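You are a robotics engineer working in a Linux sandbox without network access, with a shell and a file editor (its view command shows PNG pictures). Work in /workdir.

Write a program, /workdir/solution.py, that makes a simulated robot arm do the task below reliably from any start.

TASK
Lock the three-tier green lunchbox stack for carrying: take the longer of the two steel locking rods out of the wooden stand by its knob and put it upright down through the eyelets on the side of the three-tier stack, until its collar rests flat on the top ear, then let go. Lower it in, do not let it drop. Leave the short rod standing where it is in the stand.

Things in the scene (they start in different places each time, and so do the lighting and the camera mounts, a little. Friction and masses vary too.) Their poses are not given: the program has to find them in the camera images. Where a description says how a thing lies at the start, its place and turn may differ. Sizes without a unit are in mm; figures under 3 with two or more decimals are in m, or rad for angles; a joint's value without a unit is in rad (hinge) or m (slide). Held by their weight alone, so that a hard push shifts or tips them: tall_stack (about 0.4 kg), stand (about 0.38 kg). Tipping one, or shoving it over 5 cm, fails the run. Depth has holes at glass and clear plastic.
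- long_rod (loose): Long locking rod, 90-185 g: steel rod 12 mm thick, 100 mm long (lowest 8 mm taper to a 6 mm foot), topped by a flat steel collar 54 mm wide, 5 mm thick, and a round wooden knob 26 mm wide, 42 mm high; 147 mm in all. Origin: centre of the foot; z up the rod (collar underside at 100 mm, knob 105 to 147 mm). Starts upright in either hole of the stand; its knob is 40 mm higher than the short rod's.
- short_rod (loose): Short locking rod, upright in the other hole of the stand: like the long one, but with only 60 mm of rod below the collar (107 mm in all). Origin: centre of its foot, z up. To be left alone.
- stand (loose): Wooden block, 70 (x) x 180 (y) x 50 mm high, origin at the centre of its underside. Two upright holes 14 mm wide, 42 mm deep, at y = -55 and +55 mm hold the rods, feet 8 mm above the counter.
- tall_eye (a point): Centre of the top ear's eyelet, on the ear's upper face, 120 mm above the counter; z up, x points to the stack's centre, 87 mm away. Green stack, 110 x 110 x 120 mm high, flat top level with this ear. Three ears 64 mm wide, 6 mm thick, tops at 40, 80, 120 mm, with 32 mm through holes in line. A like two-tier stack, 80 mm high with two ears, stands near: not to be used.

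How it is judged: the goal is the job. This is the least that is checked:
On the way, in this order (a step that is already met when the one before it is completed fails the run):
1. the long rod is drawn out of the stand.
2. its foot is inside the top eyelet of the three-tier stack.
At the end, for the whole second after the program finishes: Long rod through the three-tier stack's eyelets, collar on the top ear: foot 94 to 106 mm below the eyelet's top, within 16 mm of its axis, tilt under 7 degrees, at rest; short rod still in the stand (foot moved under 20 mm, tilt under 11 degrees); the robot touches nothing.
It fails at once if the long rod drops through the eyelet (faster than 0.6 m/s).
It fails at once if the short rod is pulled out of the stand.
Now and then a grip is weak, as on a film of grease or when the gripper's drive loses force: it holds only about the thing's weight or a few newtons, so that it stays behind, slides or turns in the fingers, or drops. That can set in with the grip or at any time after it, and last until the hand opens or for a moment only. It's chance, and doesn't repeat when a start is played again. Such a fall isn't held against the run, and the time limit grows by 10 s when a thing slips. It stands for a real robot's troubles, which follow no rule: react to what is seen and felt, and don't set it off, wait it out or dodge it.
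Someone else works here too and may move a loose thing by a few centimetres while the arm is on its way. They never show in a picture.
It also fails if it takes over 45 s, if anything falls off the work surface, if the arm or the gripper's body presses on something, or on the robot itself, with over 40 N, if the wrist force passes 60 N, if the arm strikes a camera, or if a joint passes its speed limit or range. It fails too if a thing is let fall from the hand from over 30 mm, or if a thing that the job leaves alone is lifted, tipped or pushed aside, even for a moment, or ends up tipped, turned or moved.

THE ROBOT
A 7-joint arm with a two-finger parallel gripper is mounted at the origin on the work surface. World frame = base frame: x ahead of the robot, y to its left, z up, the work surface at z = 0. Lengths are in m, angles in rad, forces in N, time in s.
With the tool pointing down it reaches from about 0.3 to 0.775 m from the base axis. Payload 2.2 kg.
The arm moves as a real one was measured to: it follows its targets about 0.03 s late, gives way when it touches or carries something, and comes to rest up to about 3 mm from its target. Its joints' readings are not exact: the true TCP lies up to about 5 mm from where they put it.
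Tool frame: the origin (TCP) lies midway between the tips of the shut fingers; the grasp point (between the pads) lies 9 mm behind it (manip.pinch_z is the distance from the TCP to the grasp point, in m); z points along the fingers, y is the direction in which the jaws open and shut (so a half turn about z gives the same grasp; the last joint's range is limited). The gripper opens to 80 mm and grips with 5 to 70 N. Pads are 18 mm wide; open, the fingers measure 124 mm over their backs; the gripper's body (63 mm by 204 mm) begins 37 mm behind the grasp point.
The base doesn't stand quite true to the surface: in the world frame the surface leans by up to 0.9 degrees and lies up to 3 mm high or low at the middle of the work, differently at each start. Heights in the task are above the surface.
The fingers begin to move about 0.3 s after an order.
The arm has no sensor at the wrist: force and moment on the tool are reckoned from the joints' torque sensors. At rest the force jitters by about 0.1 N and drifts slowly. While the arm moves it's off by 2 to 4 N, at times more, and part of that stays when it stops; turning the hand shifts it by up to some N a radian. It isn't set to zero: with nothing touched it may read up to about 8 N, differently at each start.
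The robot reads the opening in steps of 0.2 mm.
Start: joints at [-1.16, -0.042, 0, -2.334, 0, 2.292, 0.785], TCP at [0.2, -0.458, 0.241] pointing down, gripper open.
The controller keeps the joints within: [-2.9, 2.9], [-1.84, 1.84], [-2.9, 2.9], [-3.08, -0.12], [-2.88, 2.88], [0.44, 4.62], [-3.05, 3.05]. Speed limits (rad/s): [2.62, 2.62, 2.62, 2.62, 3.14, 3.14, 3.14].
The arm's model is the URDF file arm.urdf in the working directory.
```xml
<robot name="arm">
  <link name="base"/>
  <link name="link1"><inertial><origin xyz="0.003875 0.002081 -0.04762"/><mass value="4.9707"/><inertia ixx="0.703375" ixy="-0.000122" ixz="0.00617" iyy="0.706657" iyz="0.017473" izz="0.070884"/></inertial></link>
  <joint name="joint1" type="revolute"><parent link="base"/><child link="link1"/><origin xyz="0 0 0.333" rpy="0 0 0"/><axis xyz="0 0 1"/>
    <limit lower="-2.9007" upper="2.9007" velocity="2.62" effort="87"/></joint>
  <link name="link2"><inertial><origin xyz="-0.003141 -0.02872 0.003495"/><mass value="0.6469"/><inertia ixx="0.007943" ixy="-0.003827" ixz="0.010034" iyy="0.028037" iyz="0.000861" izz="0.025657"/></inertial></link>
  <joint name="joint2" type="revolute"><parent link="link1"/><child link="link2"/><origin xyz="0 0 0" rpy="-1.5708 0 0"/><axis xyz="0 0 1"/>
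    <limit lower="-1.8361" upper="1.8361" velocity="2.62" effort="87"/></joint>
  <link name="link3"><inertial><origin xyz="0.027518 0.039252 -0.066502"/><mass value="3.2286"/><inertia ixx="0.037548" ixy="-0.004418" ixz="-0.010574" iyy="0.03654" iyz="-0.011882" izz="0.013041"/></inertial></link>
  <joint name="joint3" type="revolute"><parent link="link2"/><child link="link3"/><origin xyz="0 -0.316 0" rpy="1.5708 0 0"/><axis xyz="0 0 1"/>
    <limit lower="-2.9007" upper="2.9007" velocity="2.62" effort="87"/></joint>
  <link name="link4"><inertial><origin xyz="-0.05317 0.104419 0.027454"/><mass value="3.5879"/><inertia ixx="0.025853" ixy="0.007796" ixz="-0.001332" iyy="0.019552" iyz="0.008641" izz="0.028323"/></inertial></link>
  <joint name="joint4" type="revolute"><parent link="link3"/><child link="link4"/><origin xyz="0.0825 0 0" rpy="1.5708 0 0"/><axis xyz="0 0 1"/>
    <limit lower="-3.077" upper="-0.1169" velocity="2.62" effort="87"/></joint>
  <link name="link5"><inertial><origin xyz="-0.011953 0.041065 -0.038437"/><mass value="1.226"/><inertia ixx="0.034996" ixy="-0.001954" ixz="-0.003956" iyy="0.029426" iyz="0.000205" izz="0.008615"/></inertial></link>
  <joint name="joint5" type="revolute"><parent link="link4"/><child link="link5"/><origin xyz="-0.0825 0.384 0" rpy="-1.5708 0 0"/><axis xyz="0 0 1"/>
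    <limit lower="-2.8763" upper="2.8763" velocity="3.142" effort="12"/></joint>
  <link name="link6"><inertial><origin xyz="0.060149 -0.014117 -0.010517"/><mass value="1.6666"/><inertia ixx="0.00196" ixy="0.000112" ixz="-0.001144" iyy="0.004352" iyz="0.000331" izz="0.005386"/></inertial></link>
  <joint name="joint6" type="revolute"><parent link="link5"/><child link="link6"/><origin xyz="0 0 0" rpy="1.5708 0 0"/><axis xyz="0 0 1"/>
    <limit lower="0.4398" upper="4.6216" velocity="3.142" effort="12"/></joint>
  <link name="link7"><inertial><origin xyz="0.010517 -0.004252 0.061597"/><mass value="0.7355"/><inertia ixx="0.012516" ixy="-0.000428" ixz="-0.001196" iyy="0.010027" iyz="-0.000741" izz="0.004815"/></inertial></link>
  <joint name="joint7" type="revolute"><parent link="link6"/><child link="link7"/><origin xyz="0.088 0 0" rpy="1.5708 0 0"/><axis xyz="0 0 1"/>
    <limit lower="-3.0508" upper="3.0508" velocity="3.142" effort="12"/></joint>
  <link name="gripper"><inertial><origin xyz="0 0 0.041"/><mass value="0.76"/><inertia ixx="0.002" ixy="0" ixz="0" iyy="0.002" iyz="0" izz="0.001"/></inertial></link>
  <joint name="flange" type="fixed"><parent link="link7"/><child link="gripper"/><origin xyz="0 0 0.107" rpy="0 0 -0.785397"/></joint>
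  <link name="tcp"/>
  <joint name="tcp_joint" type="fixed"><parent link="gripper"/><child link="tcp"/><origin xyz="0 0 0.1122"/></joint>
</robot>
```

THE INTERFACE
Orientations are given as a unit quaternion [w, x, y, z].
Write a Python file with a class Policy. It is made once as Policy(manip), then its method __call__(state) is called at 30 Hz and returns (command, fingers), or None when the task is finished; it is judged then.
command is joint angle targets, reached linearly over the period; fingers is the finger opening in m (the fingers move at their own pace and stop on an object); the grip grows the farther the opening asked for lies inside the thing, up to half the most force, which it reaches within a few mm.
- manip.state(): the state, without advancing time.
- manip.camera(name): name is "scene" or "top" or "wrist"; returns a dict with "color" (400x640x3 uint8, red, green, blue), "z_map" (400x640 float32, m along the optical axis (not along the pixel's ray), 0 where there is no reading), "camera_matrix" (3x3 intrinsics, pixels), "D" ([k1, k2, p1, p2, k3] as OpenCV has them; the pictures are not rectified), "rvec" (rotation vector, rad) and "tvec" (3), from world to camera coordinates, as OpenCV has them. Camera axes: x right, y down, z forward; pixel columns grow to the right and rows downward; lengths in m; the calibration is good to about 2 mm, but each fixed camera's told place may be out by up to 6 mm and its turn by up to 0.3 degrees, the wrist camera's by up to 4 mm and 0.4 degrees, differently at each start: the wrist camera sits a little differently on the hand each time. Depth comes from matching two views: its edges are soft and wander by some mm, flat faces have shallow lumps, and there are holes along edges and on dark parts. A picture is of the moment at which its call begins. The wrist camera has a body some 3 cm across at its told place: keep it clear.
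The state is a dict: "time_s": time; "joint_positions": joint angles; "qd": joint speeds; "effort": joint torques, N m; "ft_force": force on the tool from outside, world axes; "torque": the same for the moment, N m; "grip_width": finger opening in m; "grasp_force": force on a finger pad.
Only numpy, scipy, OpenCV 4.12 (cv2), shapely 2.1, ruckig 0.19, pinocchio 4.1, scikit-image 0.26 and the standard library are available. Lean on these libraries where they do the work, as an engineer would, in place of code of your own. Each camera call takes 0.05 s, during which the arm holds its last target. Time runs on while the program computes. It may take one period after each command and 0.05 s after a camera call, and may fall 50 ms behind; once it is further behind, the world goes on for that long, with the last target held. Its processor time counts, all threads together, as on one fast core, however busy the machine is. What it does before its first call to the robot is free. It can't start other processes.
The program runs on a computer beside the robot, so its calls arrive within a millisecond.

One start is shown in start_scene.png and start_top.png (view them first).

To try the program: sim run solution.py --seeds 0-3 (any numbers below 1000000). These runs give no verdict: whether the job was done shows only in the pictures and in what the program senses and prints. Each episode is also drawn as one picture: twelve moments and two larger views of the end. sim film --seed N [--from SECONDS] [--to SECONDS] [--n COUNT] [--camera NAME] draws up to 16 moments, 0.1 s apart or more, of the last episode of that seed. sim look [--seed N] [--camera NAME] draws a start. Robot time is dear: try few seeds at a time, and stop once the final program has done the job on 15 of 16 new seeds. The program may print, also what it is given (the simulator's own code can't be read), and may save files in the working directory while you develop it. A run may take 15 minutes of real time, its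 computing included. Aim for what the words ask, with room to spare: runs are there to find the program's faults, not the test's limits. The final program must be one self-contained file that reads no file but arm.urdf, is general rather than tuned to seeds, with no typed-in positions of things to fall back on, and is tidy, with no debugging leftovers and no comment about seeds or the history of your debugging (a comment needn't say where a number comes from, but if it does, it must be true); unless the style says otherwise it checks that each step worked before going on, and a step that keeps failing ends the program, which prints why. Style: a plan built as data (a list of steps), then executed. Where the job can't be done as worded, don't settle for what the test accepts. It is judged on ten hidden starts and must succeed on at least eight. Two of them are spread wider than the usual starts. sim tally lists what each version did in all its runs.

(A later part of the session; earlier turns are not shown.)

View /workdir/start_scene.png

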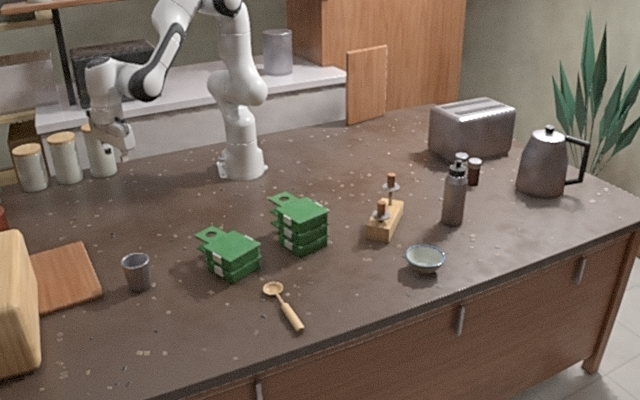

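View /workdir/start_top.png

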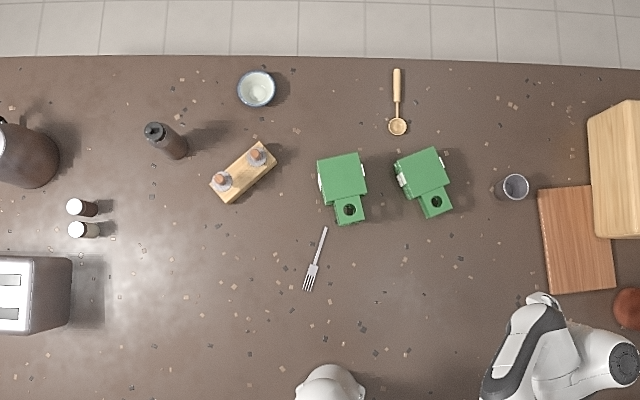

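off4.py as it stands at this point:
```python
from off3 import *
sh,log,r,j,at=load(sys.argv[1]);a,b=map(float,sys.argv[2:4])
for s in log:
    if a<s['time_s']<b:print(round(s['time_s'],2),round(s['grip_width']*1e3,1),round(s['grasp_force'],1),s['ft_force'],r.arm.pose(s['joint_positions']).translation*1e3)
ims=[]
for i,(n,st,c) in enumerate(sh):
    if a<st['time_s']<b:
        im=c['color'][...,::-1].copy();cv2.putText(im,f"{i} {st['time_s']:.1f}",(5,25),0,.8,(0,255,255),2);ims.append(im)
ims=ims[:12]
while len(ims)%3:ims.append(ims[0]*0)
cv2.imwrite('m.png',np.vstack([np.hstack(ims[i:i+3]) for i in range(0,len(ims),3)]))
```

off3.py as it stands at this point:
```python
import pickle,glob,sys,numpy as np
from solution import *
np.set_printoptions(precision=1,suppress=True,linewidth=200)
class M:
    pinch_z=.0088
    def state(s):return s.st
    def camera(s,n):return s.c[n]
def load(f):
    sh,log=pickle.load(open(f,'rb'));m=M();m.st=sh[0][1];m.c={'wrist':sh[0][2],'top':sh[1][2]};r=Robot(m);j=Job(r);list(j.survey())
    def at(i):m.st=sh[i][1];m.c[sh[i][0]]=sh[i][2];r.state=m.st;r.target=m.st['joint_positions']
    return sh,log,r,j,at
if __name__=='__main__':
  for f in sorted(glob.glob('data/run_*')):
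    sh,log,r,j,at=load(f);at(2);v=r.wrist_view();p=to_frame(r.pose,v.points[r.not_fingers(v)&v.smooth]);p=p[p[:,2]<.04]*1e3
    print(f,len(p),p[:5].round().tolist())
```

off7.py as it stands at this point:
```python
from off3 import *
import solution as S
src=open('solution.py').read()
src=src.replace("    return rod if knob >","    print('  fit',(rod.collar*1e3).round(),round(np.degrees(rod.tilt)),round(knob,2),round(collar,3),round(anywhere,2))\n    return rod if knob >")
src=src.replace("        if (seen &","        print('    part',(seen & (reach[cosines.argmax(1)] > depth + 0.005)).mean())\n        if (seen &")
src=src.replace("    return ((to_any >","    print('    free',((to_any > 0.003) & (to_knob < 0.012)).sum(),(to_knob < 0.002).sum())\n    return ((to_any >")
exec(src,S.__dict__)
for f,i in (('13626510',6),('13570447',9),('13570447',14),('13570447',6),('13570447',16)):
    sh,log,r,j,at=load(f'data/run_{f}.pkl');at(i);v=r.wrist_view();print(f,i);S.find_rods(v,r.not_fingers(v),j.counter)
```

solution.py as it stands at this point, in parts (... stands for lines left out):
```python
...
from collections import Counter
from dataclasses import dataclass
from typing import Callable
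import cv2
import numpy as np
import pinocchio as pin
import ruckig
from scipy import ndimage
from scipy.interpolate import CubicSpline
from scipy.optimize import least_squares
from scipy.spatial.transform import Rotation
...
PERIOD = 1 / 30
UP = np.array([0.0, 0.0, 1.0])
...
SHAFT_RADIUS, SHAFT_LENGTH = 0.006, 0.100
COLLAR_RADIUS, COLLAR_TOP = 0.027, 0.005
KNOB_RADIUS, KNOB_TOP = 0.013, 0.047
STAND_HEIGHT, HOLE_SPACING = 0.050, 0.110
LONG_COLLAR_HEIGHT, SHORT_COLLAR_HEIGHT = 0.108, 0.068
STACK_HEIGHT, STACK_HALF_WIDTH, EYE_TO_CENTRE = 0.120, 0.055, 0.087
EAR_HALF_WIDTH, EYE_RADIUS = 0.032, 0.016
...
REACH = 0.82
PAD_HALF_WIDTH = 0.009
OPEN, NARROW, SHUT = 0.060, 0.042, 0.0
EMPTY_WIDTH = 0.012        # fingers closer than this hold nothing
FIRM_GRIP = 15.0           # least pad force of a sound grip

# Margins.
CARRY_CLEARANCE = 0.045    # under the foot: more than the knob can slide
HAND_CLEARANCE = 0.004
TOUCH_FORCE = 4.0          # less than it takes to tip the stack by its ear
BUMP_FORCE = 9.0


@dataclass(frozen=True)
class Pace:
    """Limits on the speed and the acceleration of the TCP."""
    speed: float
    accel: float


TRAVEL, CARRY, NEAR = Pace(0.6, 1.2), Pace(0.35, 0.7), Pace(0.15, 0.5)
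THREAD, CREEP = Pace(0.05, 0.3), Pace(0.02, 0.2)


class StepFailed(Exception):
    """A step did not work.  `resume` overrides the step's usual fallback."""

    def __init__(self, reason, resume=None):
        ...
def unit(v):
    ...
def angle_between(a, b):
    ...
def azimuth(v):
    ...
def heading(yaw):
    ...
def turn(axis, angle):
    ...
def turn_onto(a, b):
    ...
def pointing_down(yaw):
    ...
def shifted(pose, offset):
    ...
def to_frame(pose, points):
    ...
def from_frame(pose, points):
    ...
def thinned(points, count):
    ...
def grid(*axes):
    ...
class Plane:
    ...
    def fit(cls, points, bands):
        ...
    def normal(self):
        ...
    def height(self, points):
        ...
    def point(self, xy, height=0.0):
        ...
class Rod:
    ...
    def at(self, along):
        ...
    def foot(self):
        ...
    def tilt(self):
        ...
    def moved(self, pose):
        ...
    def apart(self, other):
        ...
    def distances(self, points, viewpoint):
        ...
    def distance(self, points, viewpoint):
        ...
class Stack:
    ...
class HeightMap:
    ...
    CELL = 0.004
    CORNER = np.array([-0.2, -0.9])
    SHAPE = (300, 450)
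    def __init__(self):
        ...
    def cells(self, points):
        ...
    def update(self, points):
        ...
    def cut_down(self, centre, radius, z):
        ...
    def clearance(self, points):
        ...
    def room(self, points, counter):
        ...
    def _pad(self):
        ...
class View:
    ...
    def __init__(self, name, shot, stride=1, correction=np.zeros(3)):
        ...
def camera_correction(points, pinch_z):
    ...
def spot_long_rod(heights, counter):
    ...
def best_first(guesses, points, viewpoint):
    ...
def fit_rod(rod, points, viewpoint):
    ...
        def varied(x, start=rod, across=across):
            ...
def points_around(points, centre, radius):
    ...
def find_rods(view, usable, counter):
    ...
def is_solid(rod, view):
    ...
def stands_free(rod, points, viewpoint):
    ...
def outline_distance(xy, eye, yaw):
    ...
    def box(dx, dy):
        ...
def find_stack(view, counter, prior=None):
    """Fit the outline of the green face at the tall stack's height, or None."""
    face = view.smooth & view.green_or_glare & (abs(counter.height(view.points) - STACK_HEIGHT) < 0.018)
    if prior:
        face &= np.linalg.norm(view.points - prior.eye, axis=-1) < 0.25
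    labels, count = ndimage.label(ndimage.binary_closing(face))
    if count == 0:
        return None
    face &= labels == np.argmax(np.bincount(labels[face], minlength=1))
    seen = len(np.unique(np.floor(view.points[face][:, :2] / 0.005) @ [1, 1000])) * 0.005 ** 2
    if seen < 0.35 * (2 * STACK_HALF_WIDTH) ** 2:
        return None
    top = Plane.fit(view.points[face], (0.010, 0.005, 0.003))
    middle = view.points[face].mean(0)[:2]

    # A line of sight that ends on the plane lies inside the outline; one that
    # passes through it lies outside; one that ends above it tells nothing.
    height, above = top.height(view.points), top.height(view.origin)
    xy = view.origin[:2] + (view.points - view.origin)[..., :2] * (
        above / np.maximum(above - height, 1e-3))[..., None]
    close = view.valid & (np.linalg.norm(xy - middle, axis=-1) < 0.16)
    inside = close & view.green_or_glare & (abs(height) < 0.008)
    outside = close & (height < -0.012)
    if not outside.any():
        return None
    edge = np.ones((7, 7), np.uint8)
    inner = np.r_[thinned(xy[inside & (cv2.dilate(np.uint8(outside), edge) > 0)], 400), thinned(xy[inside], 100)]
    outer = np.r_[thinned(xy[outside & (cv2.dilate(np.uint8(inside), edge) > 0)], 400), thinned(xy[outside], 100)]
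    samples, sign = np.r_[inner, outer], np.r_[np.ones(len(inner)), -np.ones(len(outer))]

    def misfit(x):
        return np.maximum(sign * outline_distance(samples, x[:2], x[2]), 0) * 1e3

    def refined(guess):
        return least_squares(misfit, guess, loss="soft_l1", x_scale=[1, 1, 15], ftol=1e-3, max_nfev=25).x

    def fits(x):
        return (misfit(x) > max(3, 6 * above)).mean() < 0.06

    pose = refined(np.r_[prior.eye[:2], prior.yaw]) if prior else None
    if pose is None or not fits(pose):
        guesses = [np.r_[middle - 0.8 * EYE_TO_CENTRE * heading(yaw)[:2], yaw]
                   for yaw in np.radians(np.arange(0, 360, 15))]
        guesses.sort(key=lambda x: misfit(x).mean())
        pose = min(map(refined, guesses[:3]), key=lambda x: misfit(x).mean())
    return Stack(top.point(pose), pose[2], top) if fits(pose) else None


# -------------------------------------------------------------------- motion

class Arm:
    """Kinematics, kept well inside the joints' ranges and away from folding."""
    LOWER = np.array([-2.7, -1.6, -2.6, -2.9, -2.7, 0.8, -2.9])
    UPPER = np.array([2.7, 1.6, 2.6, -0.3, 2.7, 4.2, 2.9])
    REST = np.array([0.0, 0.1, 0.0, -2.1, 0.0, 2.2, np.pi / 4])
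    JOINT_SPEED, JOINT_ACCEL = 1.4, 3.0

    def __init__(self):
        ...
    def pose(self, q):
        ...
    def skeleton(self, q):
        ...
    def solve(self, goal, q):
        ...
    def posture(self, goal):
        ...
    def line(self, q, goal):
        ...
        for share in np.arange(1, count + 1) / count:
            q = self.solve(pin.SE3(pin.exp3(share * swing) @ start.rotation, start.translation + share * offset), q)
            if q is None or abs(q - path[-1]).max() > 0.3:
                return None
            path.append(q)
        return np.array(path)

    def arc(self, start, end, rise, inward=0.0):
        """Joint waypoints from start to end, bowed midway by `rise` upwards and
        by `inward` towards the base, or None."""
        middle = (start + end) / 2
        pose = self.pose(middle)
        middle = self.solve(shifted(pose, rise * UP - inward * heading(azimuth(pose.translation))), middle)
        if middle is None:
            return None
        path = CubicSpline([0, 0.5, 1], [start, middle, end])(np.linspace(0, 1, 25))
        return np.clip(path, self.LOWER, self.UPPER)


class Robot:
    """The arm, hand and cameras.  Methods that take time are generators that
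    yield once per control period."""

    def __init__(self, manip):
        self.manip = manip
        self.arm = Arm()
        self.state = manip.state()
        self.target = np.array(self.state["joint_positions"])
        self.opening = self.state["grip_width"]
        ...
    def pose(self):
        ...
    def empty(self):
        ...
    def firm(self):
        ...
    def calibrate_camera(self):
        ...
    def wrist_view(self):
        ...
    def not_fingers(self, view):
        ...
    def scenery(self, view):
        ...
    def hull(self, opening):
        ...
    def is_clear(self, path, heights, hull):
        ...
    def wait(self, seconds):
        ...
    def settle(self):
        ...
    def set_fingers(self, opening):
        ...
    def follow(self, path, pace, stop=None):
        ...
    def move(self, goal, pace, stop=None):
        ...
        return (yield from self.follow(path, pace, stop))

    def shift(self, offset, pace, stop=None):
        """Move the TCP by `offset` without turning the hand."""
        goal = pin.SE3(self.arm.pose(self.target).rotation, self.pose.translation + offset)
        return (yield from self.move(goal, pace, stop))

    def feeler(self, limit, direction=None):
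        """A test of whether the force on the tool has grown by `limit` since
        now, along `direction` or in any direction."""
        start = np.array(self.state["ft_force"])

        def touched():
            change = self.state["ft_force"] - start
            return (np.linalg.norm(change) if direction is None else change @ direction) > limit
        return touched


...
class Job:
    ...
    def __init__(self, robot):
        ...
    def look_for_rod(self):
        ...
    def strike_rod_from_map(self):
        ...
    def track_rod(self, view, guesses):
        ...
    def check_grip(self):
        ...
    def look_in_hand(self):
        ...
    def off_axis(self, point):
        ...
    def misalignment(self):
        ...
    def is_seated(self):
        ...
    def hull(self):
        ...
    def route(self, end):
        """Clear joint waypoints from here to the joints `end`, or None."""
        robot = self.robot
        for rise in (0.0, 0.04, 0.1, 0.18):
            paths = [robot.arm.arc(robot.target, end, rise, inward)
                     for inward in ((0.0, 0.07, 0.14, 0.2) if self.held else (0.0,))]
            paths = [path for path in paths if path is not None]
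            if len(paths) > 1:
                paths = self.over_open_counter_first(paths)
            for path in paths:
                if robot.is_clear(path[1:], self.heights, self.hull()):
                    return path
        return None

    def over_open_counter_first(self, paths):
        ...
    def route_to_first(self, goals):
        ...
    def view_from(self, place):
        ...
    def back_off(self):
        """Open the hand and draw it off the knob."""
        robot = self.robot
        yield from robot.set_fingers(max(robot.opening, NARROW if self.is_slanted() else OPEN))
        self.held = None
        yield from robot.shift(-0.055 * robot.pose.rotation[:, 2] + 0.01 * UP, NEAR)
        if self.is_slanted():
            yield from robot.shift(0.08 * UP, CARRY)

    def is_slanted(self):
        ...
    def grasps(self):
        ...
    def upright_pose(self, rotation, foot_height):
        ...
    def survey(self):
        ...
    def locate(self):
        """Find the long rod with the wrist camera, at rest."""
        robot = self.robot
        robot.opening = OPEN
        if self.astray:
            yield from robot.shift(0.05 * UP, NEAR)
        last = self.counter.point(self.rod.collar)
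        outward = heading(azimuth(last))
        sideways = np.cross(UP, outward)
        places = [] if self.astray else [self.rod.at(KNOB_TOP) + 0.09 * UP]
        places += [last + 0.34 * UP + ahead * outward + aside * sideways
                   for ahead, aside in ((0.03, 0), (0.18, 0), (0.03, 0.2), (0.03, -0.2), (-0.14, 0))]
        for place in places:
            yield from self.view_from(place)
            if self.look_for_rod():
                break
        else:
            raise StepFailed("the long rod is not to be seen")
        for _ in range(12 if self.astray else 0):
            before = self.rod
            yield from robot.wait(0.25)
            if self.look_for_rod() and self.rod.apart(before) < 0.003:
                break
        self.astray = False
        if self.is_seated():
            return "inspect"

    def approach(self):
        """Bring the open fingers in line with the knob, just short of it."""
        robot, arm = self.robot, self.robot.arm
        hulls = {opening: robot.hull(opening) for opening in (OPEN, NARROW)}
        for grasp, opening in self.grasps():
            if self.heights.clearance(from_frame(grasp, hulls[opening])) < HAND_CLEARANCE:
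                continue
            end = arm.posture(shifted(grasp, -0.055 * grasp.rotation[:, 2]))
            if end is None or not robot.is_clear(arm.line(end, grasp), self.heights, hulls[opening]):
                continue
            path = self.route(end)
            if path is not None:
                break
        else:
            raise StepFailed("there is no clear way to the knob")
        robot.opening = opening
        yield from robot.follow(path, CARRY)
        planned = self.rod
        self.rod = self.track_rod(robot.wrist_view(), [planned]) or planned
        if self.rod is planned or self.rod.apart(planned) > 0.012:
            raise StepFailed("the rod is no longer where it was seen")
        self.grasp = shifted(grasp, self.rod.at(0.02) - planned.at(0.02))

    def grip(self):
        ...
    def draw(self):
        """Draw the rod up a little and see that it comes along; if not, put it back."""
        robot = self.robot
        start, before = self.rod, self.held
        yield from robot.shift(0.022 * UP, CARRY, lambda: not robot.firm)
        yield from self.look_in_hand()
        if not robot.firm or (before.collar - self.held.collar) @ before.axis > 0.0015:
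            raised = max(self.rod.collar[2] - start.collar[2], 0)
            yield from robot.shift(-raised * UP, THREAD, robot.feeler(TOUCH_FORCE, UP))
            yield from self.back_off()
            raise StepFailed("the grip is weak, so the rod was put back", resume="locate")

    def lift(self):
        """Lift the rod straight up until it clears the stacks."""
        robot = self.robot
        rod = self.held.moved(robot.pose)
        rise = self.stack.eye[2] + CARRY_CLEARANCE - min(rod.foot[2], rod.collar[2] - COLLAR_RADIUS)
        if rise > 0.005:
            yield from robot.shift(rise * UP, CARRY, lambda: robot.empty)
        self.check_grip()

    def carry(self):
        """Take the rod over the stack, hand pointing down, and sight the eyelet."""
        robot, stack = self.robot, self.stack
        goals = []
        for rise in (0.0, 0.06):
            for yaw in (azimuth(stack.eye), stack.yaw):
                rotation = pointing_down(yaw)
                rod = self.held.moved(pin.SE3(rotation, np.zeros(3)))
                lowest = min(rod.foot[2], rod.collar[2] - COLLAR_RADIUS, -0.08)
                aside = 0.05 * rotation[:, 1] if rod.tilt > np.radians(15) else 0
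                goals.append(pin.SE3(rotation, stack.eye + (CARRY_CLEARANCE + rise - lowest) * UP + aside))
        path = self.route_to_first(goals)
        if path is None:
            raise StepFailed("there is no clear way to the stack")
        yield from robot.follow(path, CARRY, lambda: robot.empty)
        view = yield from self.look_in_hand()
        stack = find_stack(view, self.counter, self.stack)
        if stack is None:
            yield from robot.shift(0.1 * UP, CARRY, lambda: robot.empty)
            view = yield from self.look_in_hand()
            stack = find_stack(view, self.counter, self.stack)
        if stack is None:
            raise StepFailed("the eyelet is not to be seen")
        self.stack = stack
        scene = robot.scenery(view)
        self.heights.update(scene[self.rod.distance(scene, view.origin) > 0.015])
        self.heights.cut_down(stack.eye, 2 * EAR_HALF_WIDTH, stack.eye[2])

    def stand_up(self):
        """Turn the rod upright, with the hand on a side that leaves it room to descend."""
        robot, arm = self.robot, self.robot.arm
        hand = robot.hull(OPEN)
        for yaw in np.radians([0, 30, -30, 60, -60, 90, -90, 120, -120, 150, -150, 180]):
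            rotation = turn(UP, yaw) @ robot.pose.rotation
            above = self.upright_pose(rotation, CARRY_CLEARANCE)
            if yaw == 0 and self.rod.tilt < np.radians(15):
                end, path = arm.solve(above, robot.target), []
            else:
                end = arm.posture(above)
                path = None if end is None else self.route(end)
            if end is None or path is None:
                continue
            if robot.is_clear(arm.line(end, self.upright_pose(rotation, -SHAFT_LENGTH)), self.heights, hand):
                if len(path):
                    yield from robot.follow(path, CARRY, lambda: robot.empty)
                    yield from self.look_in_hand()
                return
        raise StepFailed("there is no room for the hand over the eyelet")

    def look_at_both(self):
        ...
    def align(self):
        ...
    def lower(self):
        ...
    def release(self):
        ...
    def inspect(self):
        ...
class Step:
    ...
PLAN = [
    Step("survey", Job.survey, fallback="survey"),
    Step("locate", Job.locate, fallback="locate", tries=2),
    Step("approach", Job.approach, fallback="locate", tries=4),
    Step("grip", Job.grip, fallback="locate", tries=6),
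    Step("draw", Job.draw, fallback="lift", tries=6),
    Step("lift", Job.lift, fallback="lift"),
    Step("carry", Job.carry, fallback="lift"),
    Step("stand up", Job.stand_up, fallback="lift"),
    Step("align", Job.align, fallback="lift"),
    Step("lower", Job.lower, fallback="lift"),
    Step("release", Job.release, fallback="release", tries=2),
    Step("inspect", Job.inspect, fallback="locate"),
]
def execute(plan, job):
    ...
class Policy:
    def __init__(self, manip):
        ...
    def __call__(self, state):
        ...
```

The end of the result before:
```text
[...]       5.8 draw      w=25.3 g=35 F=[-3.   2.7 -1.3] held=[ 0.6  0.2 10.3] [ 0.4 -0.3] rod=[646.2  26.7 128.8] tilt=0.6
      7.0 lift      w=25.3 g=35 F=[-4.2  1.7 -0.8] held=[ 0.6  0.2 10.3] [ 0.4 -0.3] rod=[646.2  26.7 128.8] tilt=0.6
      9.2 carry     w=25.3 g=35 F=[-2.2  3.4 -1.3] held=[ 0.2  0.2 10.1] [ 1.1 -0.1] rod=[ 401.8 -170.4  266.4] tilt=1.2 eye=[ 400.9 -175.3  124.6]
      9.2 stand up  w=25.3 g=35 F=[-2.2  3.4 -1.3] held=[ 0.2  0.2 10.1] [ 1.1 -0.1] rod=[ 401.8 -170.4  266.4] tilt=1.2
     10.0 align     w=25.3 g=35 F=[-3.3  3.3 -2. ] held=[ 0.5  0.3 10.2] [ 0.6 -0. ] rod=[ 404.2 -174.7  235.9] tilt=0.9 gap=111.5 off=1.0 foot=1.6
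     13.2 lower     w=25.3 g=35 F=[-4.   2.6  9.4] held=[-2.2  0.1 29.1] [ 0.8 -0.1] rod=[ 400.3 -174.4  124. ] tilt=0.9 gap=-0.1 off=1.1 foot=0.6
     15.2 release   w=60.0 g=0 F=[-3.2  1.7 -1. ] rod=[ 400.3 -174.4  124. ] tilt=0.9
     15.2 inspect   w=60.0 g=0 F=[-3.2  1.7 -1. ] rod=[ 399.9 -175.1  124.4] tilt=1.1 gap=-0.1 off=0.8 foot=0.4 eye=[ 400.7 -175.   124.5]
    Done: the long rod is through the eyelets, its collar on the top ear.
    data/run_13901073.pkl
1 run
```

```bash
cd /workdir; python off4.py data/run_13844901.pkl 11 18 | awk 'NR%3==0' | sed -n 8,45p; cat > off10.py <<'E'
from off3 import *
np.set_printoptions(precision=2)
for f,d in(('13844901',.15),('13849332',.08)):
    sh,log,r,j,at=load(f'data/run_{f}.pkl');q=log[-1]['joint_positions'];a=r.arm;P=a.pose(q);print(q,P.translation,P.rotation[:,2])
    for dz in np.arange(.02,d,.02):
        q2=a.solve(shifted(P,dz*UP),q);print(dz,q2)
        if q2 is not None:q=q2
E
python off10.py
```

View /workdir/m.png

```bash
cd /workdir; sim film --seed 16 --from 12.6 --to 15.6 --n 12
```

```text
11.88 60.0 0.0 [4.7 3.  2.5] [361.8 -53.9 337.2]
11.98 60.0 0.0 [3.7 3.  2.8] [369.9 -62.9 322.7]
12.08 60.0 0.0 [2.9 1.8 4.8] [380.5 -73.3 302.7]
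12.18 60.0 0.0 [5.1 3.1 3.4] [392.1 -83.8 277.3]
12.28 60.0 0.0 [4.6 1.8 2. ] [403.  -91.4 247.5]
12.38 60.0 0.0 [5.5 2.  3. ] [411.3 -95.1 218. ]
12.48 60.0 0.0 [5.9 1.7 2.6] [416.4 -96.  191. ]
12.58 60.0 0.0 [5.6 2.1 1.1] [418.1 -94.8 165.4]
12.68 60.0 0.0 [6.2 1.7 1.4] [416.4 -91.5 141.1]
12.78 60.0 0.0 [7.5 2.1 1.4] [411.6 -86.6 119.4]
12.88 60.0 0.0 [4.9 3.9 1.9] [403.3 -81.2 100.8]
12.98 60.0 0.0 [6.2 3.8 1.3] [391.8 -75.6  85.4]
13.08 60.0 0.0 [6.  4.1 1.5] [377.4 -70.1  73.7]
13.18 60.0 0.0 [5.1 4.3 2.7] [360.7 -65.2  66. ]
13.28 60.0 0.0 [6.5 4.8 2.8] [341.9 -61.1  62.6]
13.38 60.0 0.0 [5.9 5.5 2. ] [322.2 -57.5  63.6]
13.48 60.0 0.0 [6.2 4.9 3.4] [303.9 -55.2  68. ]
13.58 60.0 0.0 [5.4 4.5 2.9] [290.7 -53.3  74.1]
13.68 60.0 0.0 [4.7 4.9 2.5] [281.5 -52.2  79.3]
13.78 60.0 0.0 [3.9 5.2 1.4] [276.2 -51.7  82.7]
13.88 60.0 0.0 [4.2 5.5 0.6] [275.1 -51.8  83.8]
13.98 60.0 0.0 [4.3 5.3 0.8] [275.1 -51.9  83.8]
14.13 60.0 0.0 [4.2 5.2 0.8] [275.1 -51.9  83.8]
14.23 60.0 0.0 [4.  5.2 1.3] [275.5 -52.   83.7]
14.33 60.0 0.0 [4.2 5.6 1.2] [278.9 -52.   80. ]
14.43 60.0 0.0 [3.2 5.9 1.2] [285.5 -52.   72. ]
14.53 60.0 4.3 [1.5 4.7 8.7] [295.  -53.7  62.7]
14.63 60.0 0.1 [3.6 4.4 3.3] [307.7 -57.7  55.1]
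14.73 60.0 0.0 [4.2 4.2 1.6] [318.  -60.3  46.1]
14.83 60.0 0.0 [5.4 4.5 2.1] [329.2 -62.9  42.9]
14.93 60.0 0.0 [5.4 4.  2.2] [338.9 -67.8  43.6]
15.03 60.0 0.0 [5.5 3.4 1.6] [346.5 -73.4  47.9]
15.13 60.0 0.0 [4.4 3.  1. ] [352.2 -79.   55.2]
15.23 60.0 0.0 [6.1 3.1 1. ] [355.9 -84.4  65.2]
15.33 60.0 0.0 [6.1 1.4 0.6] [357.5 -89.4  77.3]
15.43 60.0 0.0 [3.9 1.4 1. ] [357.1 -93.5  91. ]
15.53 60.0 0.0 [4.7 1.2 1.7] [355.  -96.  105.3]
15.63 60.0 0.0 [4.6 2.  3.1] [352.2 -96.8 117.4]
[-1.39 -1.01  1.74 -2.9   1.45  2.01 -1.06] [ 0.26 -0.02  0.05] [-0.17  0.06 -0.98]
0.02 None
0.04 None
0.06 None
0.08 None
0.1 None
0.12000000000000001 [-1.24 -1.44  1.29 -2.9   1.16  1.49 -1.03]
0.13999999999999999 [-1.25 -1.45  1.22 -2.88  1.09  1.46 -1.03]
[ 0.44  1.03  0.   -0.73  0.    1.18  0.79] [0.6  0.28 0.2 ] [-0.5  -0.23 -0.84]
0.02 [ 0.44  1.05  0.   -0.65  0.    1.12  0.79]
0.04 None
0.06 None
```

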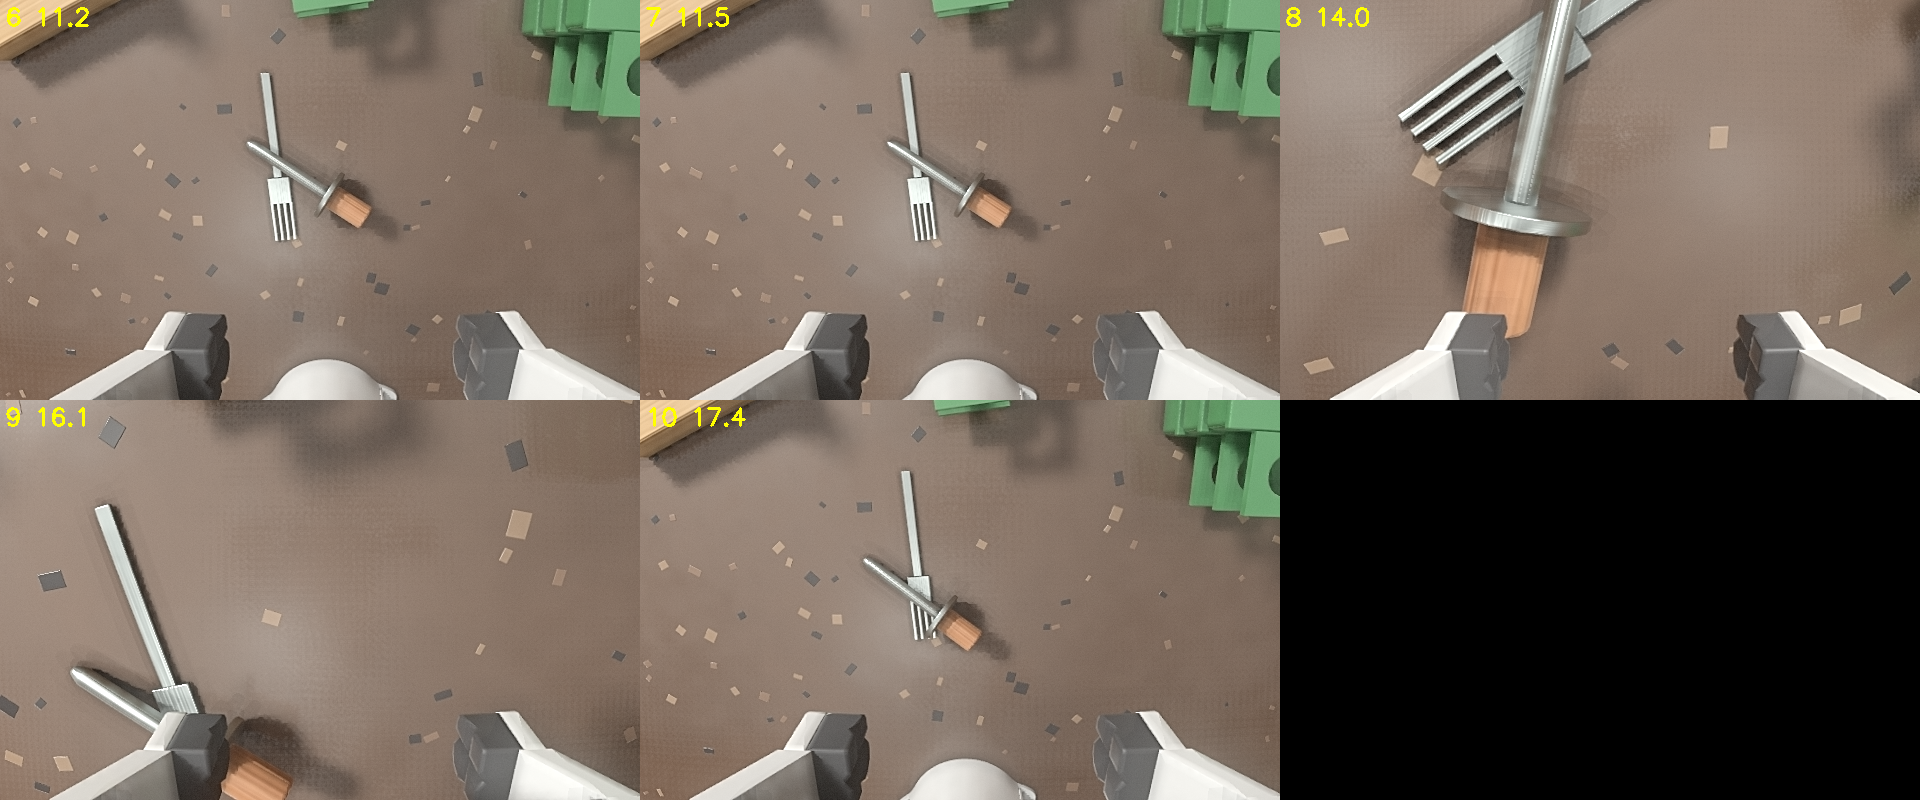

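```text
picture: /workdir/pics/part_0_16.png
```

```bash
cd /workdir; python - <<'E'
s=open('solution.py').read()
def rep(a,b):
    global s
    assert s.count(a)==1,(s.count(a),a)
    s=s.replace(a,b)
a=s.index("    def arc(");b=s.index("class Robot")
s=s[:a]+'''    def arc(self, start, end, rise, inward=0.0):
        """Joint waypoints from start to end, bowed midway by `rise` upwards and
        by up to `inward` towards the base.  None if the TCP would dip on the way."""
        levels = [self.pose(q).translation[2] for q in (start, end)]
        pose = self.pose((start + end) / 2)
        radius = np.hypot(*pose.translation[:2])
        radius = max(radius - inward, min(radius, self.EASY_RADIUS))
        place = radius * heading(azimuth(pose.translation)) + (np.mean(levels) + rise) * UP
        middle = self.solve(pin.SE3(pose.rotation, place), (start + end) / 2)
        if middle is None:
            return None
        path = CubicSpline([0, 0.5, 1], [start, middle, end])(np.linspace(0, 1, 25))
        path = np.clip(path, self.LOWER, self.UPPER)
        return path if min(self.pose(q).translation[2] for q in path) > min(levels) - 0.004 else None


'''+s[b:]
rep("""    JOINT_SPEED, JOINT_ACCEL = 1.4, 3.0
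""","""    JOINT_SPEED, JOINT_ACCEL = 1.4, 3.0
    EASY_RADIUS = 0.39     # nearer the base than this, the arm is cramped
""")
rep('''    def feeler(''','''    def rise(self, height, pace, stop=None):
        """Go straight up by `height`, or by as much of it as the arm can."""
        for share in (1.0, 0.75, 0.5, 0.25):
            path = self.arm.line(self.target, shifted(self.arm.pose(self.target), share * height * UP))
            if path is not None:
                yield from self.follow(path, pace, stop)
                return

    def feeler(''')
rep("robot.shift(0.08 * UP, CARRY)","robot.rise(0.08, CARRY)")
rep("robot.shift(0.05 * UP, NEAR)","robot.rise(0.05, CARRY)")
rep("robot.shift(0.022 * UP, CARRY,","robot.rise(0.022, CARRY,")
rep("robot.shift(rise * UP, CARRY,","robot.rise(rise, CARRY,")
rep("robot.shift(0.1 * UP, CARRY,","robot.rise(0.1, CARRY,")
rep("""                if robot.is_clear(path[1:], self.heights, self.hull()):
                    return path
        return None
""","""                if robot.is_clear(path[1:], self.heights, self.hull()) and self.misses_rod(path[1:]):
                    return path
        return None

    def misses_rod(self, path):
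        \"\"\"Whether the hand keeps off the loose rod, which the map leaves out.\"\"\"
        if self.held or self.astray:
            return True
        hull = self.hull()
        points = np.concatenate([from_frame(self.robot.arm.pose(q), hull) for q in path])
        return self.rod.distance(points, self.rod.at(1.0)).min() > 0.008
""")
rep("THREAD, CREEP = Pace(0.05, 0.3)","THREAD, CREEP = Pace(0.04, 0.3)")
rep("""            if robot.is_clear(arm.line(end, self.upright_pose(rotation, -SHAFT_LENGTH)), self.heights, hand):
""","""            seated = self.upright_pose(rotation, -SHAFT_LENGTH)
            descent = arm.line(end, seated)
            if (robot.is_clear(descent, self.heights, hand)
                    and arm.line(descent[-1], shifted(seated, -STAND_OFF * seated.rotation[:, 2])) is not None):
""")
rep("robot.shift(-0.055 * robot.pose.rotation[:, 2] + 0.01 * UP, NEAR)","robot.shift(-STAND_OFF * robot.pose.rotation[:, 2], NEAR)")
rep("shifted(grasp, -0.055 * grasp.rotation[:, 2])","shifted(grasp, -STAND_OFF * grasp.rotation[:, 2])")
rep("HAND_CLEARANCE = 0.004\n","HAND_CLEARANCE = 0.004\nSTAND_OFF = 0.060          # back along the fingers, to be clear of the knob\n")
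open('solution.py','w').write(s)
E
F='cut -c1-175'; G='grep -v -E survey|drawn|printed|lift'
(cat solution.py devtail.py inj.py; echo "DELAY,HOLD,WIDTH=2.9,0.4,0.034") > dev.py; sim run dev.py --seeds 14-18 | $F | $G
```

```text
seed 14: ran (34.53 s, 0.41 s of it while the program computed)
  peaks (forces smoothed over 0.04 s; joint_speed as a share of its limit): {'wrist_N': 3.19, 'joint_speed': 0.56}
      3.0 locate    w=60.0 g=0 F=[ 1.5  1.1 -0.7] rod=[624.8 348.4 106.4] tilt=0.2
      4.0 approach  w=60.0 g=0 F=[ 1.7  1.1 -0.2] rod=[625.7 347.5 106.7] tilt=0.3
      6.3 grip      w=25.3 g=35 F=[ 2.8  0.6 -1.3] held=[ 0.2 -0.7 10. ] [-0.4  0.6] rod=[626.4 346.6 107. ] tilt=0.7
      7.0 draw      w=25.3 g=35 F=[ 1.2  1.4 -1.9] held=[-0.4 -0.4 10.2] [-0.5  1. ] rod=[625.7 345.8 127.8] tilt=1.1
     10.4 carry     w=0.5 g=0 F=[ 2.1  0.9 -0.2] rod=[570.3 -27.9 266. ] tilt=1.2 eye=[571.8 -31.9 122.3]
    Step 'carry' failed: the rod slipped out of the fingers.
     12.2 locate    w=60.0 g=0 F=[ 2.5  0.7 -1.3] rod=[472.8  44.9  25.6] tilt=76.8
     15.1 approach  w=60.0 g=0 F=[ 3.   0.7 -0.1] rod=[479.9  46.1  25.8] tilt=77.8
     17.0 grip      w=25.3 g=35 F=[1.1 2.2 0.4] held=[17.4  0.  14.9] [-37.8   0.4] rod=[479.7  45.7  25.8] tilt=77.8
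     17.8 draw      w=25.3 g=35 F=[ 2.4  2.  -0.5] held=[17.2 -0.2 15.1] [-37.7   0.4] rod=[479.1  45.9  47.5] tilt=77.7
     21.5 carry     w=25.3 g=35 F=[ 2.4  1.9 -1.7] held=[17.3 -0.  15.1] [-37.7   0.3] rod=[593.4 -97.9 238.4] tilt=41.2 eye=[581.3 -47.6 120.4]
     23.1 stand up  w=25.3 g=35 F=[ 1.7  1.5 -0.8] held=[17.4 -0.2 15.1] [-37.8   0.4] rod=[581.2 -47.6 263.6] tilt=0.6
     23.9 align     w=25.3 g=35 F=[ 1.1  0.9 -0.4] held=[17.4 -0.1 15.1] [-37.7   0.3] rod=[581.  -47.9 232.5] tilt=0.2 gap=112.1 off=0.1 foot=0.0
     28.5 lower     w=25.3 g=35 F=[2.  1.  0.9] held=[17.3 -0.1 15.2] [-37.5   0.4] rod=[580.8 -47.4 121.9] tilt=0.1 gap=1.5 off=0.5 foot=1.0
     31.4 release   w=42.1 g=0 F=[ 1.9  0.5 -0.6] rod=[580.8 -47.4 121.9] tilt=0.1
     33.1 inspect   w=42.1 g=0 F=[ 2.7  0.4 -1.7] rod=[580.6 -46.4 120.3] tilt=0.2 gap=0.2 off=0.3 foot=0.6 eye=[580.8 -46.7 120.1]
    Done: the long rod is through the eyelets, its collar on the top ear.
    data/run_13985034.pkl
seed 15: ran (24.82 s, 0.35 s of it while the program computed)
  peaks (forces smoothed over 0.04 s; joint_speed as a share of its limit): {'wrist_N': 3.19, 'joint_speed': 0.48}
      2.2 locate    w=60.0 g=0 F=[-4.3 -0.9  1.8] rod=[438.2 103.6 106.3] tilt=0.3
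      3.1 approach  w=60.0 g=0 F=[-2.9 -1.8  1.4] rod=[438.9 104.2 106. ] tilt=0.8
      5.0 grip      w=25.3 g=35 F=[-3.7 -1.9  1.2] held=[ 0.8  0.6 10.4] [ 0.4 -0.8] rod=[439.8 103.7 105.7] tilt=0.9
      7.4 draw      w=60.0 g=0 F=[-2.8 -2.8  1.5] rod=[440.  103.7 105.6] tilt=0.8
    Step 'draw' failed: the grip is weak, so the rod was put back.
      8.2 locate    w=47.5 g=0 F=[-3.3 -1.1  1.6] rod=[440.1 103.3 106.2] tilt=0.8
      9.2 approach  w=60.0 g=0 F=[-3.1 -1.2  1.6] rod=[440.4 104.3 106. ] tilt=0.9
     11.0 grip      w=25.3 g=35 F=[-4.2 -1.1  1.5] held=[ 0.5  0.3 10.3] [ 1.4 -0.3] rod=[441.2 103.5 105.8] tilt=1.5
     11.7 draw      w=25.3 g=35 F=[-3.1 -2.1 -0. ] held=[ 0.6  0.1 10.5] [ 0.9 -0.1] rod=[440.6 103.4 127.3] tilt=1.1
     14.6 carry     w=25.3 g=35 F=[-3.3 -1.6 -0.4] held=[ 0.6  0.2 10.5] [ 1.2 -0.5] rod=[611.5 361.6 268. ] tilt=1.3 eye=[609.5 365.9 122.1]
     15.8 stand up  w=25.3 g=35 F=[-3.4 -3.3  0. ] held=[ 0.6  0.3 10.5] [ 1.2 -0.3] rod=[611.5 363.6 265.2] tilt=1.1
     16.6 align     w=25.3 g=35 F=[-4.5 -3.5 -0.6] held=[ 0.5  0.  10.4] [1.4 0. ] rod=[610.6 364.  234.4] tilt=1.2 gap=112.4 off=0.6 foot=0.5
     21.3 lower     w=25.3 g=35 F=[-4.5 -4.  -0.6] held=[ 0.6  0.2 10.4] [ 1.2 -0. ] rod=[611.  365.1 121.8] tilt=1.1 gap=0.0 off=0.9 foot=0.9
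     23.2 release   w=60.0 g=0 F=[-3.5 -2.8  1.5] rod=[611.  365.1 121.8] tilt=1.1
     23.2 inspect   w=60.0 g=0 F=[-3.5 -2.8  1.5] rod=[609.7 365.  121.9] tilt=0.8 gap=-0.0 off=1.7 foot=1.5 eye=[611.4 365.3 121.9]
    Done: the long rod is through the eyelets, its collar on the top ear.
    data/run_13978210.pkl
seed 16: ran (32.81 s, 0.23 s of it while the program computed)
  peaks (forces smoothed over 0.04 s; joint_speed as a share of its limit): {'wrist_N': 2.98, 'joint_speed': 0.47}; upsets: ['tall_stack was moved 20 mm at 0.9 s']
      2.6 locate    w=60.0 g=0 F=[4.1 4.5 1.1] rod=[521.3 261.5 109.1] tilt=1.8
      3.6 approach  w=60.0 g=0 F=[5.4 4.6 1.2] rod=[521.5 263.  109.1] tilt=1.9
      5.4 grip      w=25.3 g=35 F=[5.2 2.8 1.4] held=[ 0.8  0.4 10. ] [ 0.9 -1.4] rod=[522.2 263.1 109. ] tilt=1.7
      6.1 draw      w=25.3 g=35 F=[ 5.5  5.  -0.6] held=[ 0.7  0.3 10. ] [ 0.9 -1. ] rod=[521.5 263.  130.2] tilt=1.4
      9.6 carry     w=0.5 g=0 F=[4.3 1.4 2. ] rod=[ 371.3 -100.   264.6] tilt=1.5 eye=[ 364.  -296.8  123.1]
    Step 'carry' failed: the rod slipped out of the fingers.
     11.4 locate    w=60.0 g=0 F=[3.4 2.6 1.8] rod=[358.9 -89.8  30.3] tilt=76.4
     14.2 approach  w=60.0 g=0 F=[4.4 6.1 4.3] rod=[363.2 -89.6  30.1] tilt=77.2
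     16.1 grip      w=25.3 g=35 F=[4.5 6.7 4.6] held=[18.2  0.2 15.1] [-37.5  -0.2] rod=[363.5 -89.4  29.9] tilt=77.2
     16.9 draw      w=25.3 g=35 F=[4.5 6.6 2.8] held=[18.1  0.1 15.1] [-37.4  -0.2] rod=[363.5 -89.4  51.6] tilt=76.9
     20.3 carry     w=25.3 g=35 F=[4.4 1.  0.9] held=[18.1  0.2 15.2] [-37.5  -0.2] rod=[ 375.7 -344.9  244.7] tilt=40.8 eye=[ 392.  -296.6  125. ]
     21.9 stand up  w=25.3 g=35 F=[ 1.3  1.7 -1.8] held=[18.3  0.2 15.2] [-37.6  -0.2] rod=[ 393.8 -296.3  268. ] tilt=0.2
     22.7 align     w=25.3 g=35 F=[ 0.2 -0.  -4. ] held=[18.3  0.1 15.2] [-37.5  -0.3] rod=[ 393.2 -296.1  237.2] tilt=0.5 gap=112.2 off=0.4 foot=0.4
     27.3 lower     w=25.3 g=35 F=[2.7 2.1 0.1] held=[18.1  0.1 15.2] [-37.4  -0.1] rod=[ 391.8 -296.6  126. ] tilt=0.6 gap=1.0 off=0.2 foot=0.5
     30.0 release   w=42.1 g=0 F=[ 0.7  1.1 -0.8] rod=[ 391.8 -296.6  126. ] tilt=0.6
     31.5 inspect   w=42.1 g=0 F=[ 2.8 -0.   1.9] rod=[ 391.  -296.6  125.1] tilt=0.4 gap=-0.2 off=1.3 foot=0.9 eye=[ 392.2 -296.   125.3]
    Done: the long rod is through the eyelets, its collar on the top ear.
    data/run_13982745.pkl
seed 17: ran (35.8 s, 0.63 s of it while the program computed)
  peaks (forces smoothed over 0.04 s; joint_speed as a share of its limit): {'wrist_N': 3.34, 'joint_speed': 0.55}
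      1.8 locate    w=60.0 g=0 F=[ 1.5 -0.1 -0.2] rod=[478.2 -99.4 107. ] tilt=2.6
      2.7 approach  w=60.0 g=0 F=[ 1.9  0.5 -1.1] rod=[479.1 -98.4 107. ] tilt=2.1
      4.6 grip      w=25.3 g=34 F=[ 1.5 -2.9  1.2] held=[ 0.5 -1.1 10.1] [0.4 2. ] rod=[479.5 -98.5 107. ] tilt=2.1
      5.3 draw      w=25.3 g=27 F=[-0.6 -0.3 -3. ] held=[ 0.6 -0.1 10.5] [0.2 0.5] rod=[478.7 -99.  128.2] tilt=0.7
      8.6 carry     w=0.5 g=0 F=[ 0.9 -3.6 -0.5] rod=[509.6 301.5 269. ] tilt=0.6 eye=[508.9 302.7 125. ]
    Step 'carry' failed: the rod slipped out of the fingers.
     11.0 locate    w=60.0 g=0 F=[-0.2 -3.3 -0.2] rod=[415.  166.8  28.6] tilt=77.3
     16.3 approach  w=60.0 g=0 F=[ 0.5 -0.5 -0.6] rod=[418.7 163.8  26.7] tilt=77.0
     18.2 grip      w=25.8 g=34 F=[ 1.4 -0.3 -2.6] held=[17.2  1.5 14.4] [-36.5  -4.8] rod=[418.7 164.   26.4] tilt=77.0
     18.9 draw      w=25.8 g=34 F=[ 1.   0.7 -2.5] held=[16.7  1.7 14.7] [-35.8  -3.1] rod=[417.7 163.5  47.5] tilt=75.8
     22.8 carry     w=25.8 g=34 F=[ 0.9 -2.3 -1.2] held=[16.9  1.7 14.7] [-36.   -3.1] rod=[554.1 270.8 245.4] tilt=39.1 eye=[513.1 306.8 124. ]
     24.4 stand up  w=25.8 g=34 F=[ 0.5 -2.9  0.5] held=[17.4  1.7 14.4] [-36.5  -3.1] rod=[514.3 305.  267. ] tilt=1.1
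     25.2 align     w=25.8 g=34 F=[ 1.5 -2.1  0.4] held=[17.3  1.7 14.5] [-36.5  -3. ] rod=[513.2 305.7 236.2] tilt=0.6 gap=112.2 off=0.1 foot=0.2
     29.7 lower     w=25.8 g=34 F=[ 1.9 -2.7  2.2] held=[17.   1.6 14.6] [-36.1  -3.1] rod=[512.7 306.9 125.5] tilt=0.6 gap=1.4 off=0.4 foot=1.1
     32.8 release   w=42.1 g=0 F=[ 1.5 -4.   1. ] rod=[512.7 306.9 125.5] tilt=0.6
     34.5 inspect   w=42.1 g=0 F=[ 0.2 -3.1 -0.1] rod=[512.1 307.4 124.1] tilt=1.0 gap=-0.0 off=0.6 foot=1.2 eye=[512.6 307.  124.1]
    Done: the long rod is through the eyelets, its collar on the top ear.
    data/run_13989451.pkl
seed 18: ran (32.43 s, 0.15 s of it while the program computed)
  peaks (forces smoothed over 0.04 s; joint_speed as a share of its limit): {'wrist_N': 2.8, 'joint_speed': 0.45}; upsets: ['tall_stack was moved 35 mm at 13.9 s']
      2.3 locate    w=60.0 g=0 F=[-1.1 -4.7 -1.3] rod=[651.   -6.1 111.8] tilt=0.6
      3.2 approach  w=60.0 g=0 F=[ 0.  -6.2  0.5] rod=[651.5  -6.3 111.7] tilt=0.7
      5.0 grip      w=25.3 g=35 F=[-1.4 -5.2  1. ] held=[1.2 0.4 9.8] [-0.7  0.3] rod=[652.   -6.8 111.6] tilt=0.7
      5.8 draw      w=25.3 g=35 F=[-1.  -5.7 -1.7] held=[1.2 0.3 9.9] [-0.8 -0.2] rod=[651.7  -6.7 133. ] tilt=0.8
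      9.2 carry     w=0.5 g=0 F=[ 0.8 -7.5  0.7] rod=[518.9 219.4 262.5] tilt=0.9 eye=[541.  252.8 114.7]
    Step 'carry' failed: the rod slipped out of the fingers.
     11.1 locate    w=60.0 g=0 F=[ 0.  -3.6 -0.7] rod=[420.  199.9  28.2] tilt=76.8
     13.3 approach  w=60.0 g=0 F=[-0.7 -5.   0.3] rod=[421.5 197.9  25.9] tilt=77.6
     15.6 grip      w=25.3 g=35 F=[ 0.1 -5.1 -0.2] held=[17.9  0.1 15.5] [-37.5  -1. ] rod=[421.7 198.   25.4] tilt=77.5
     16.3 draw      w=25.3 g=35 F=[ 0.9 -3.4 -0.3] held=[17.8  0.5 15.5] [-37.3  -0.3] rod=[421.3 197.5  46.5] tilt=77.2
     20.1 carry     w=25.3 g=35 F=[ 0.5 -5.4 -0.2] held=[17.9  0.4 15.6] [-37.4  -0.2] rod=[573.3 215.8 243. ] tilt=40.6 eye=[569.7 271.  123.4]
     21.5 stand up  w=25.3 g=35 F=[ 3.1 -7.5  1.3] held=[18.1  0.2 15.5] [-37.5  -0.3] rod=[568.7 270.4 266.4] tilt=0.8
     22.3 align     w=25.3 g=35 F=[ 3.3 -7.7  1.1] held=[18.1  0.3 15.6] [-37.4  -0.1] rod=[569.3 270.1 235.9] tilt=0.5 gap=112.5 off=0.5 foot=0.3
     27.0 lower     w=25.3 g=35 F=[ 1.6 -7.   3. ] held=[17.9  0.3 15.5] [-37.4  -0.3] rod=[569.6 271.1 123.7] tilt=0.7 gap=0.2 off=0.1 foot=0.4
     29.7 release   w=42.1 g=0 F=[ 3.8 -7.1  1.9] rod=[569.6 271.1 123.7] tilt=0.7
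     31.0 inspect   w=42.1 g=0 F=[-0.4 -5.9  0.5] rod=[568.  273.2 123.5] tilt=0.8 gap=-0.2 off=0.8 foot=0.9 eye=[568.1 272.3 123.7]
    Done: the long rod is through the eyelets, its collar on the top ear.
    data/run_14006600.pkl
5 run
```

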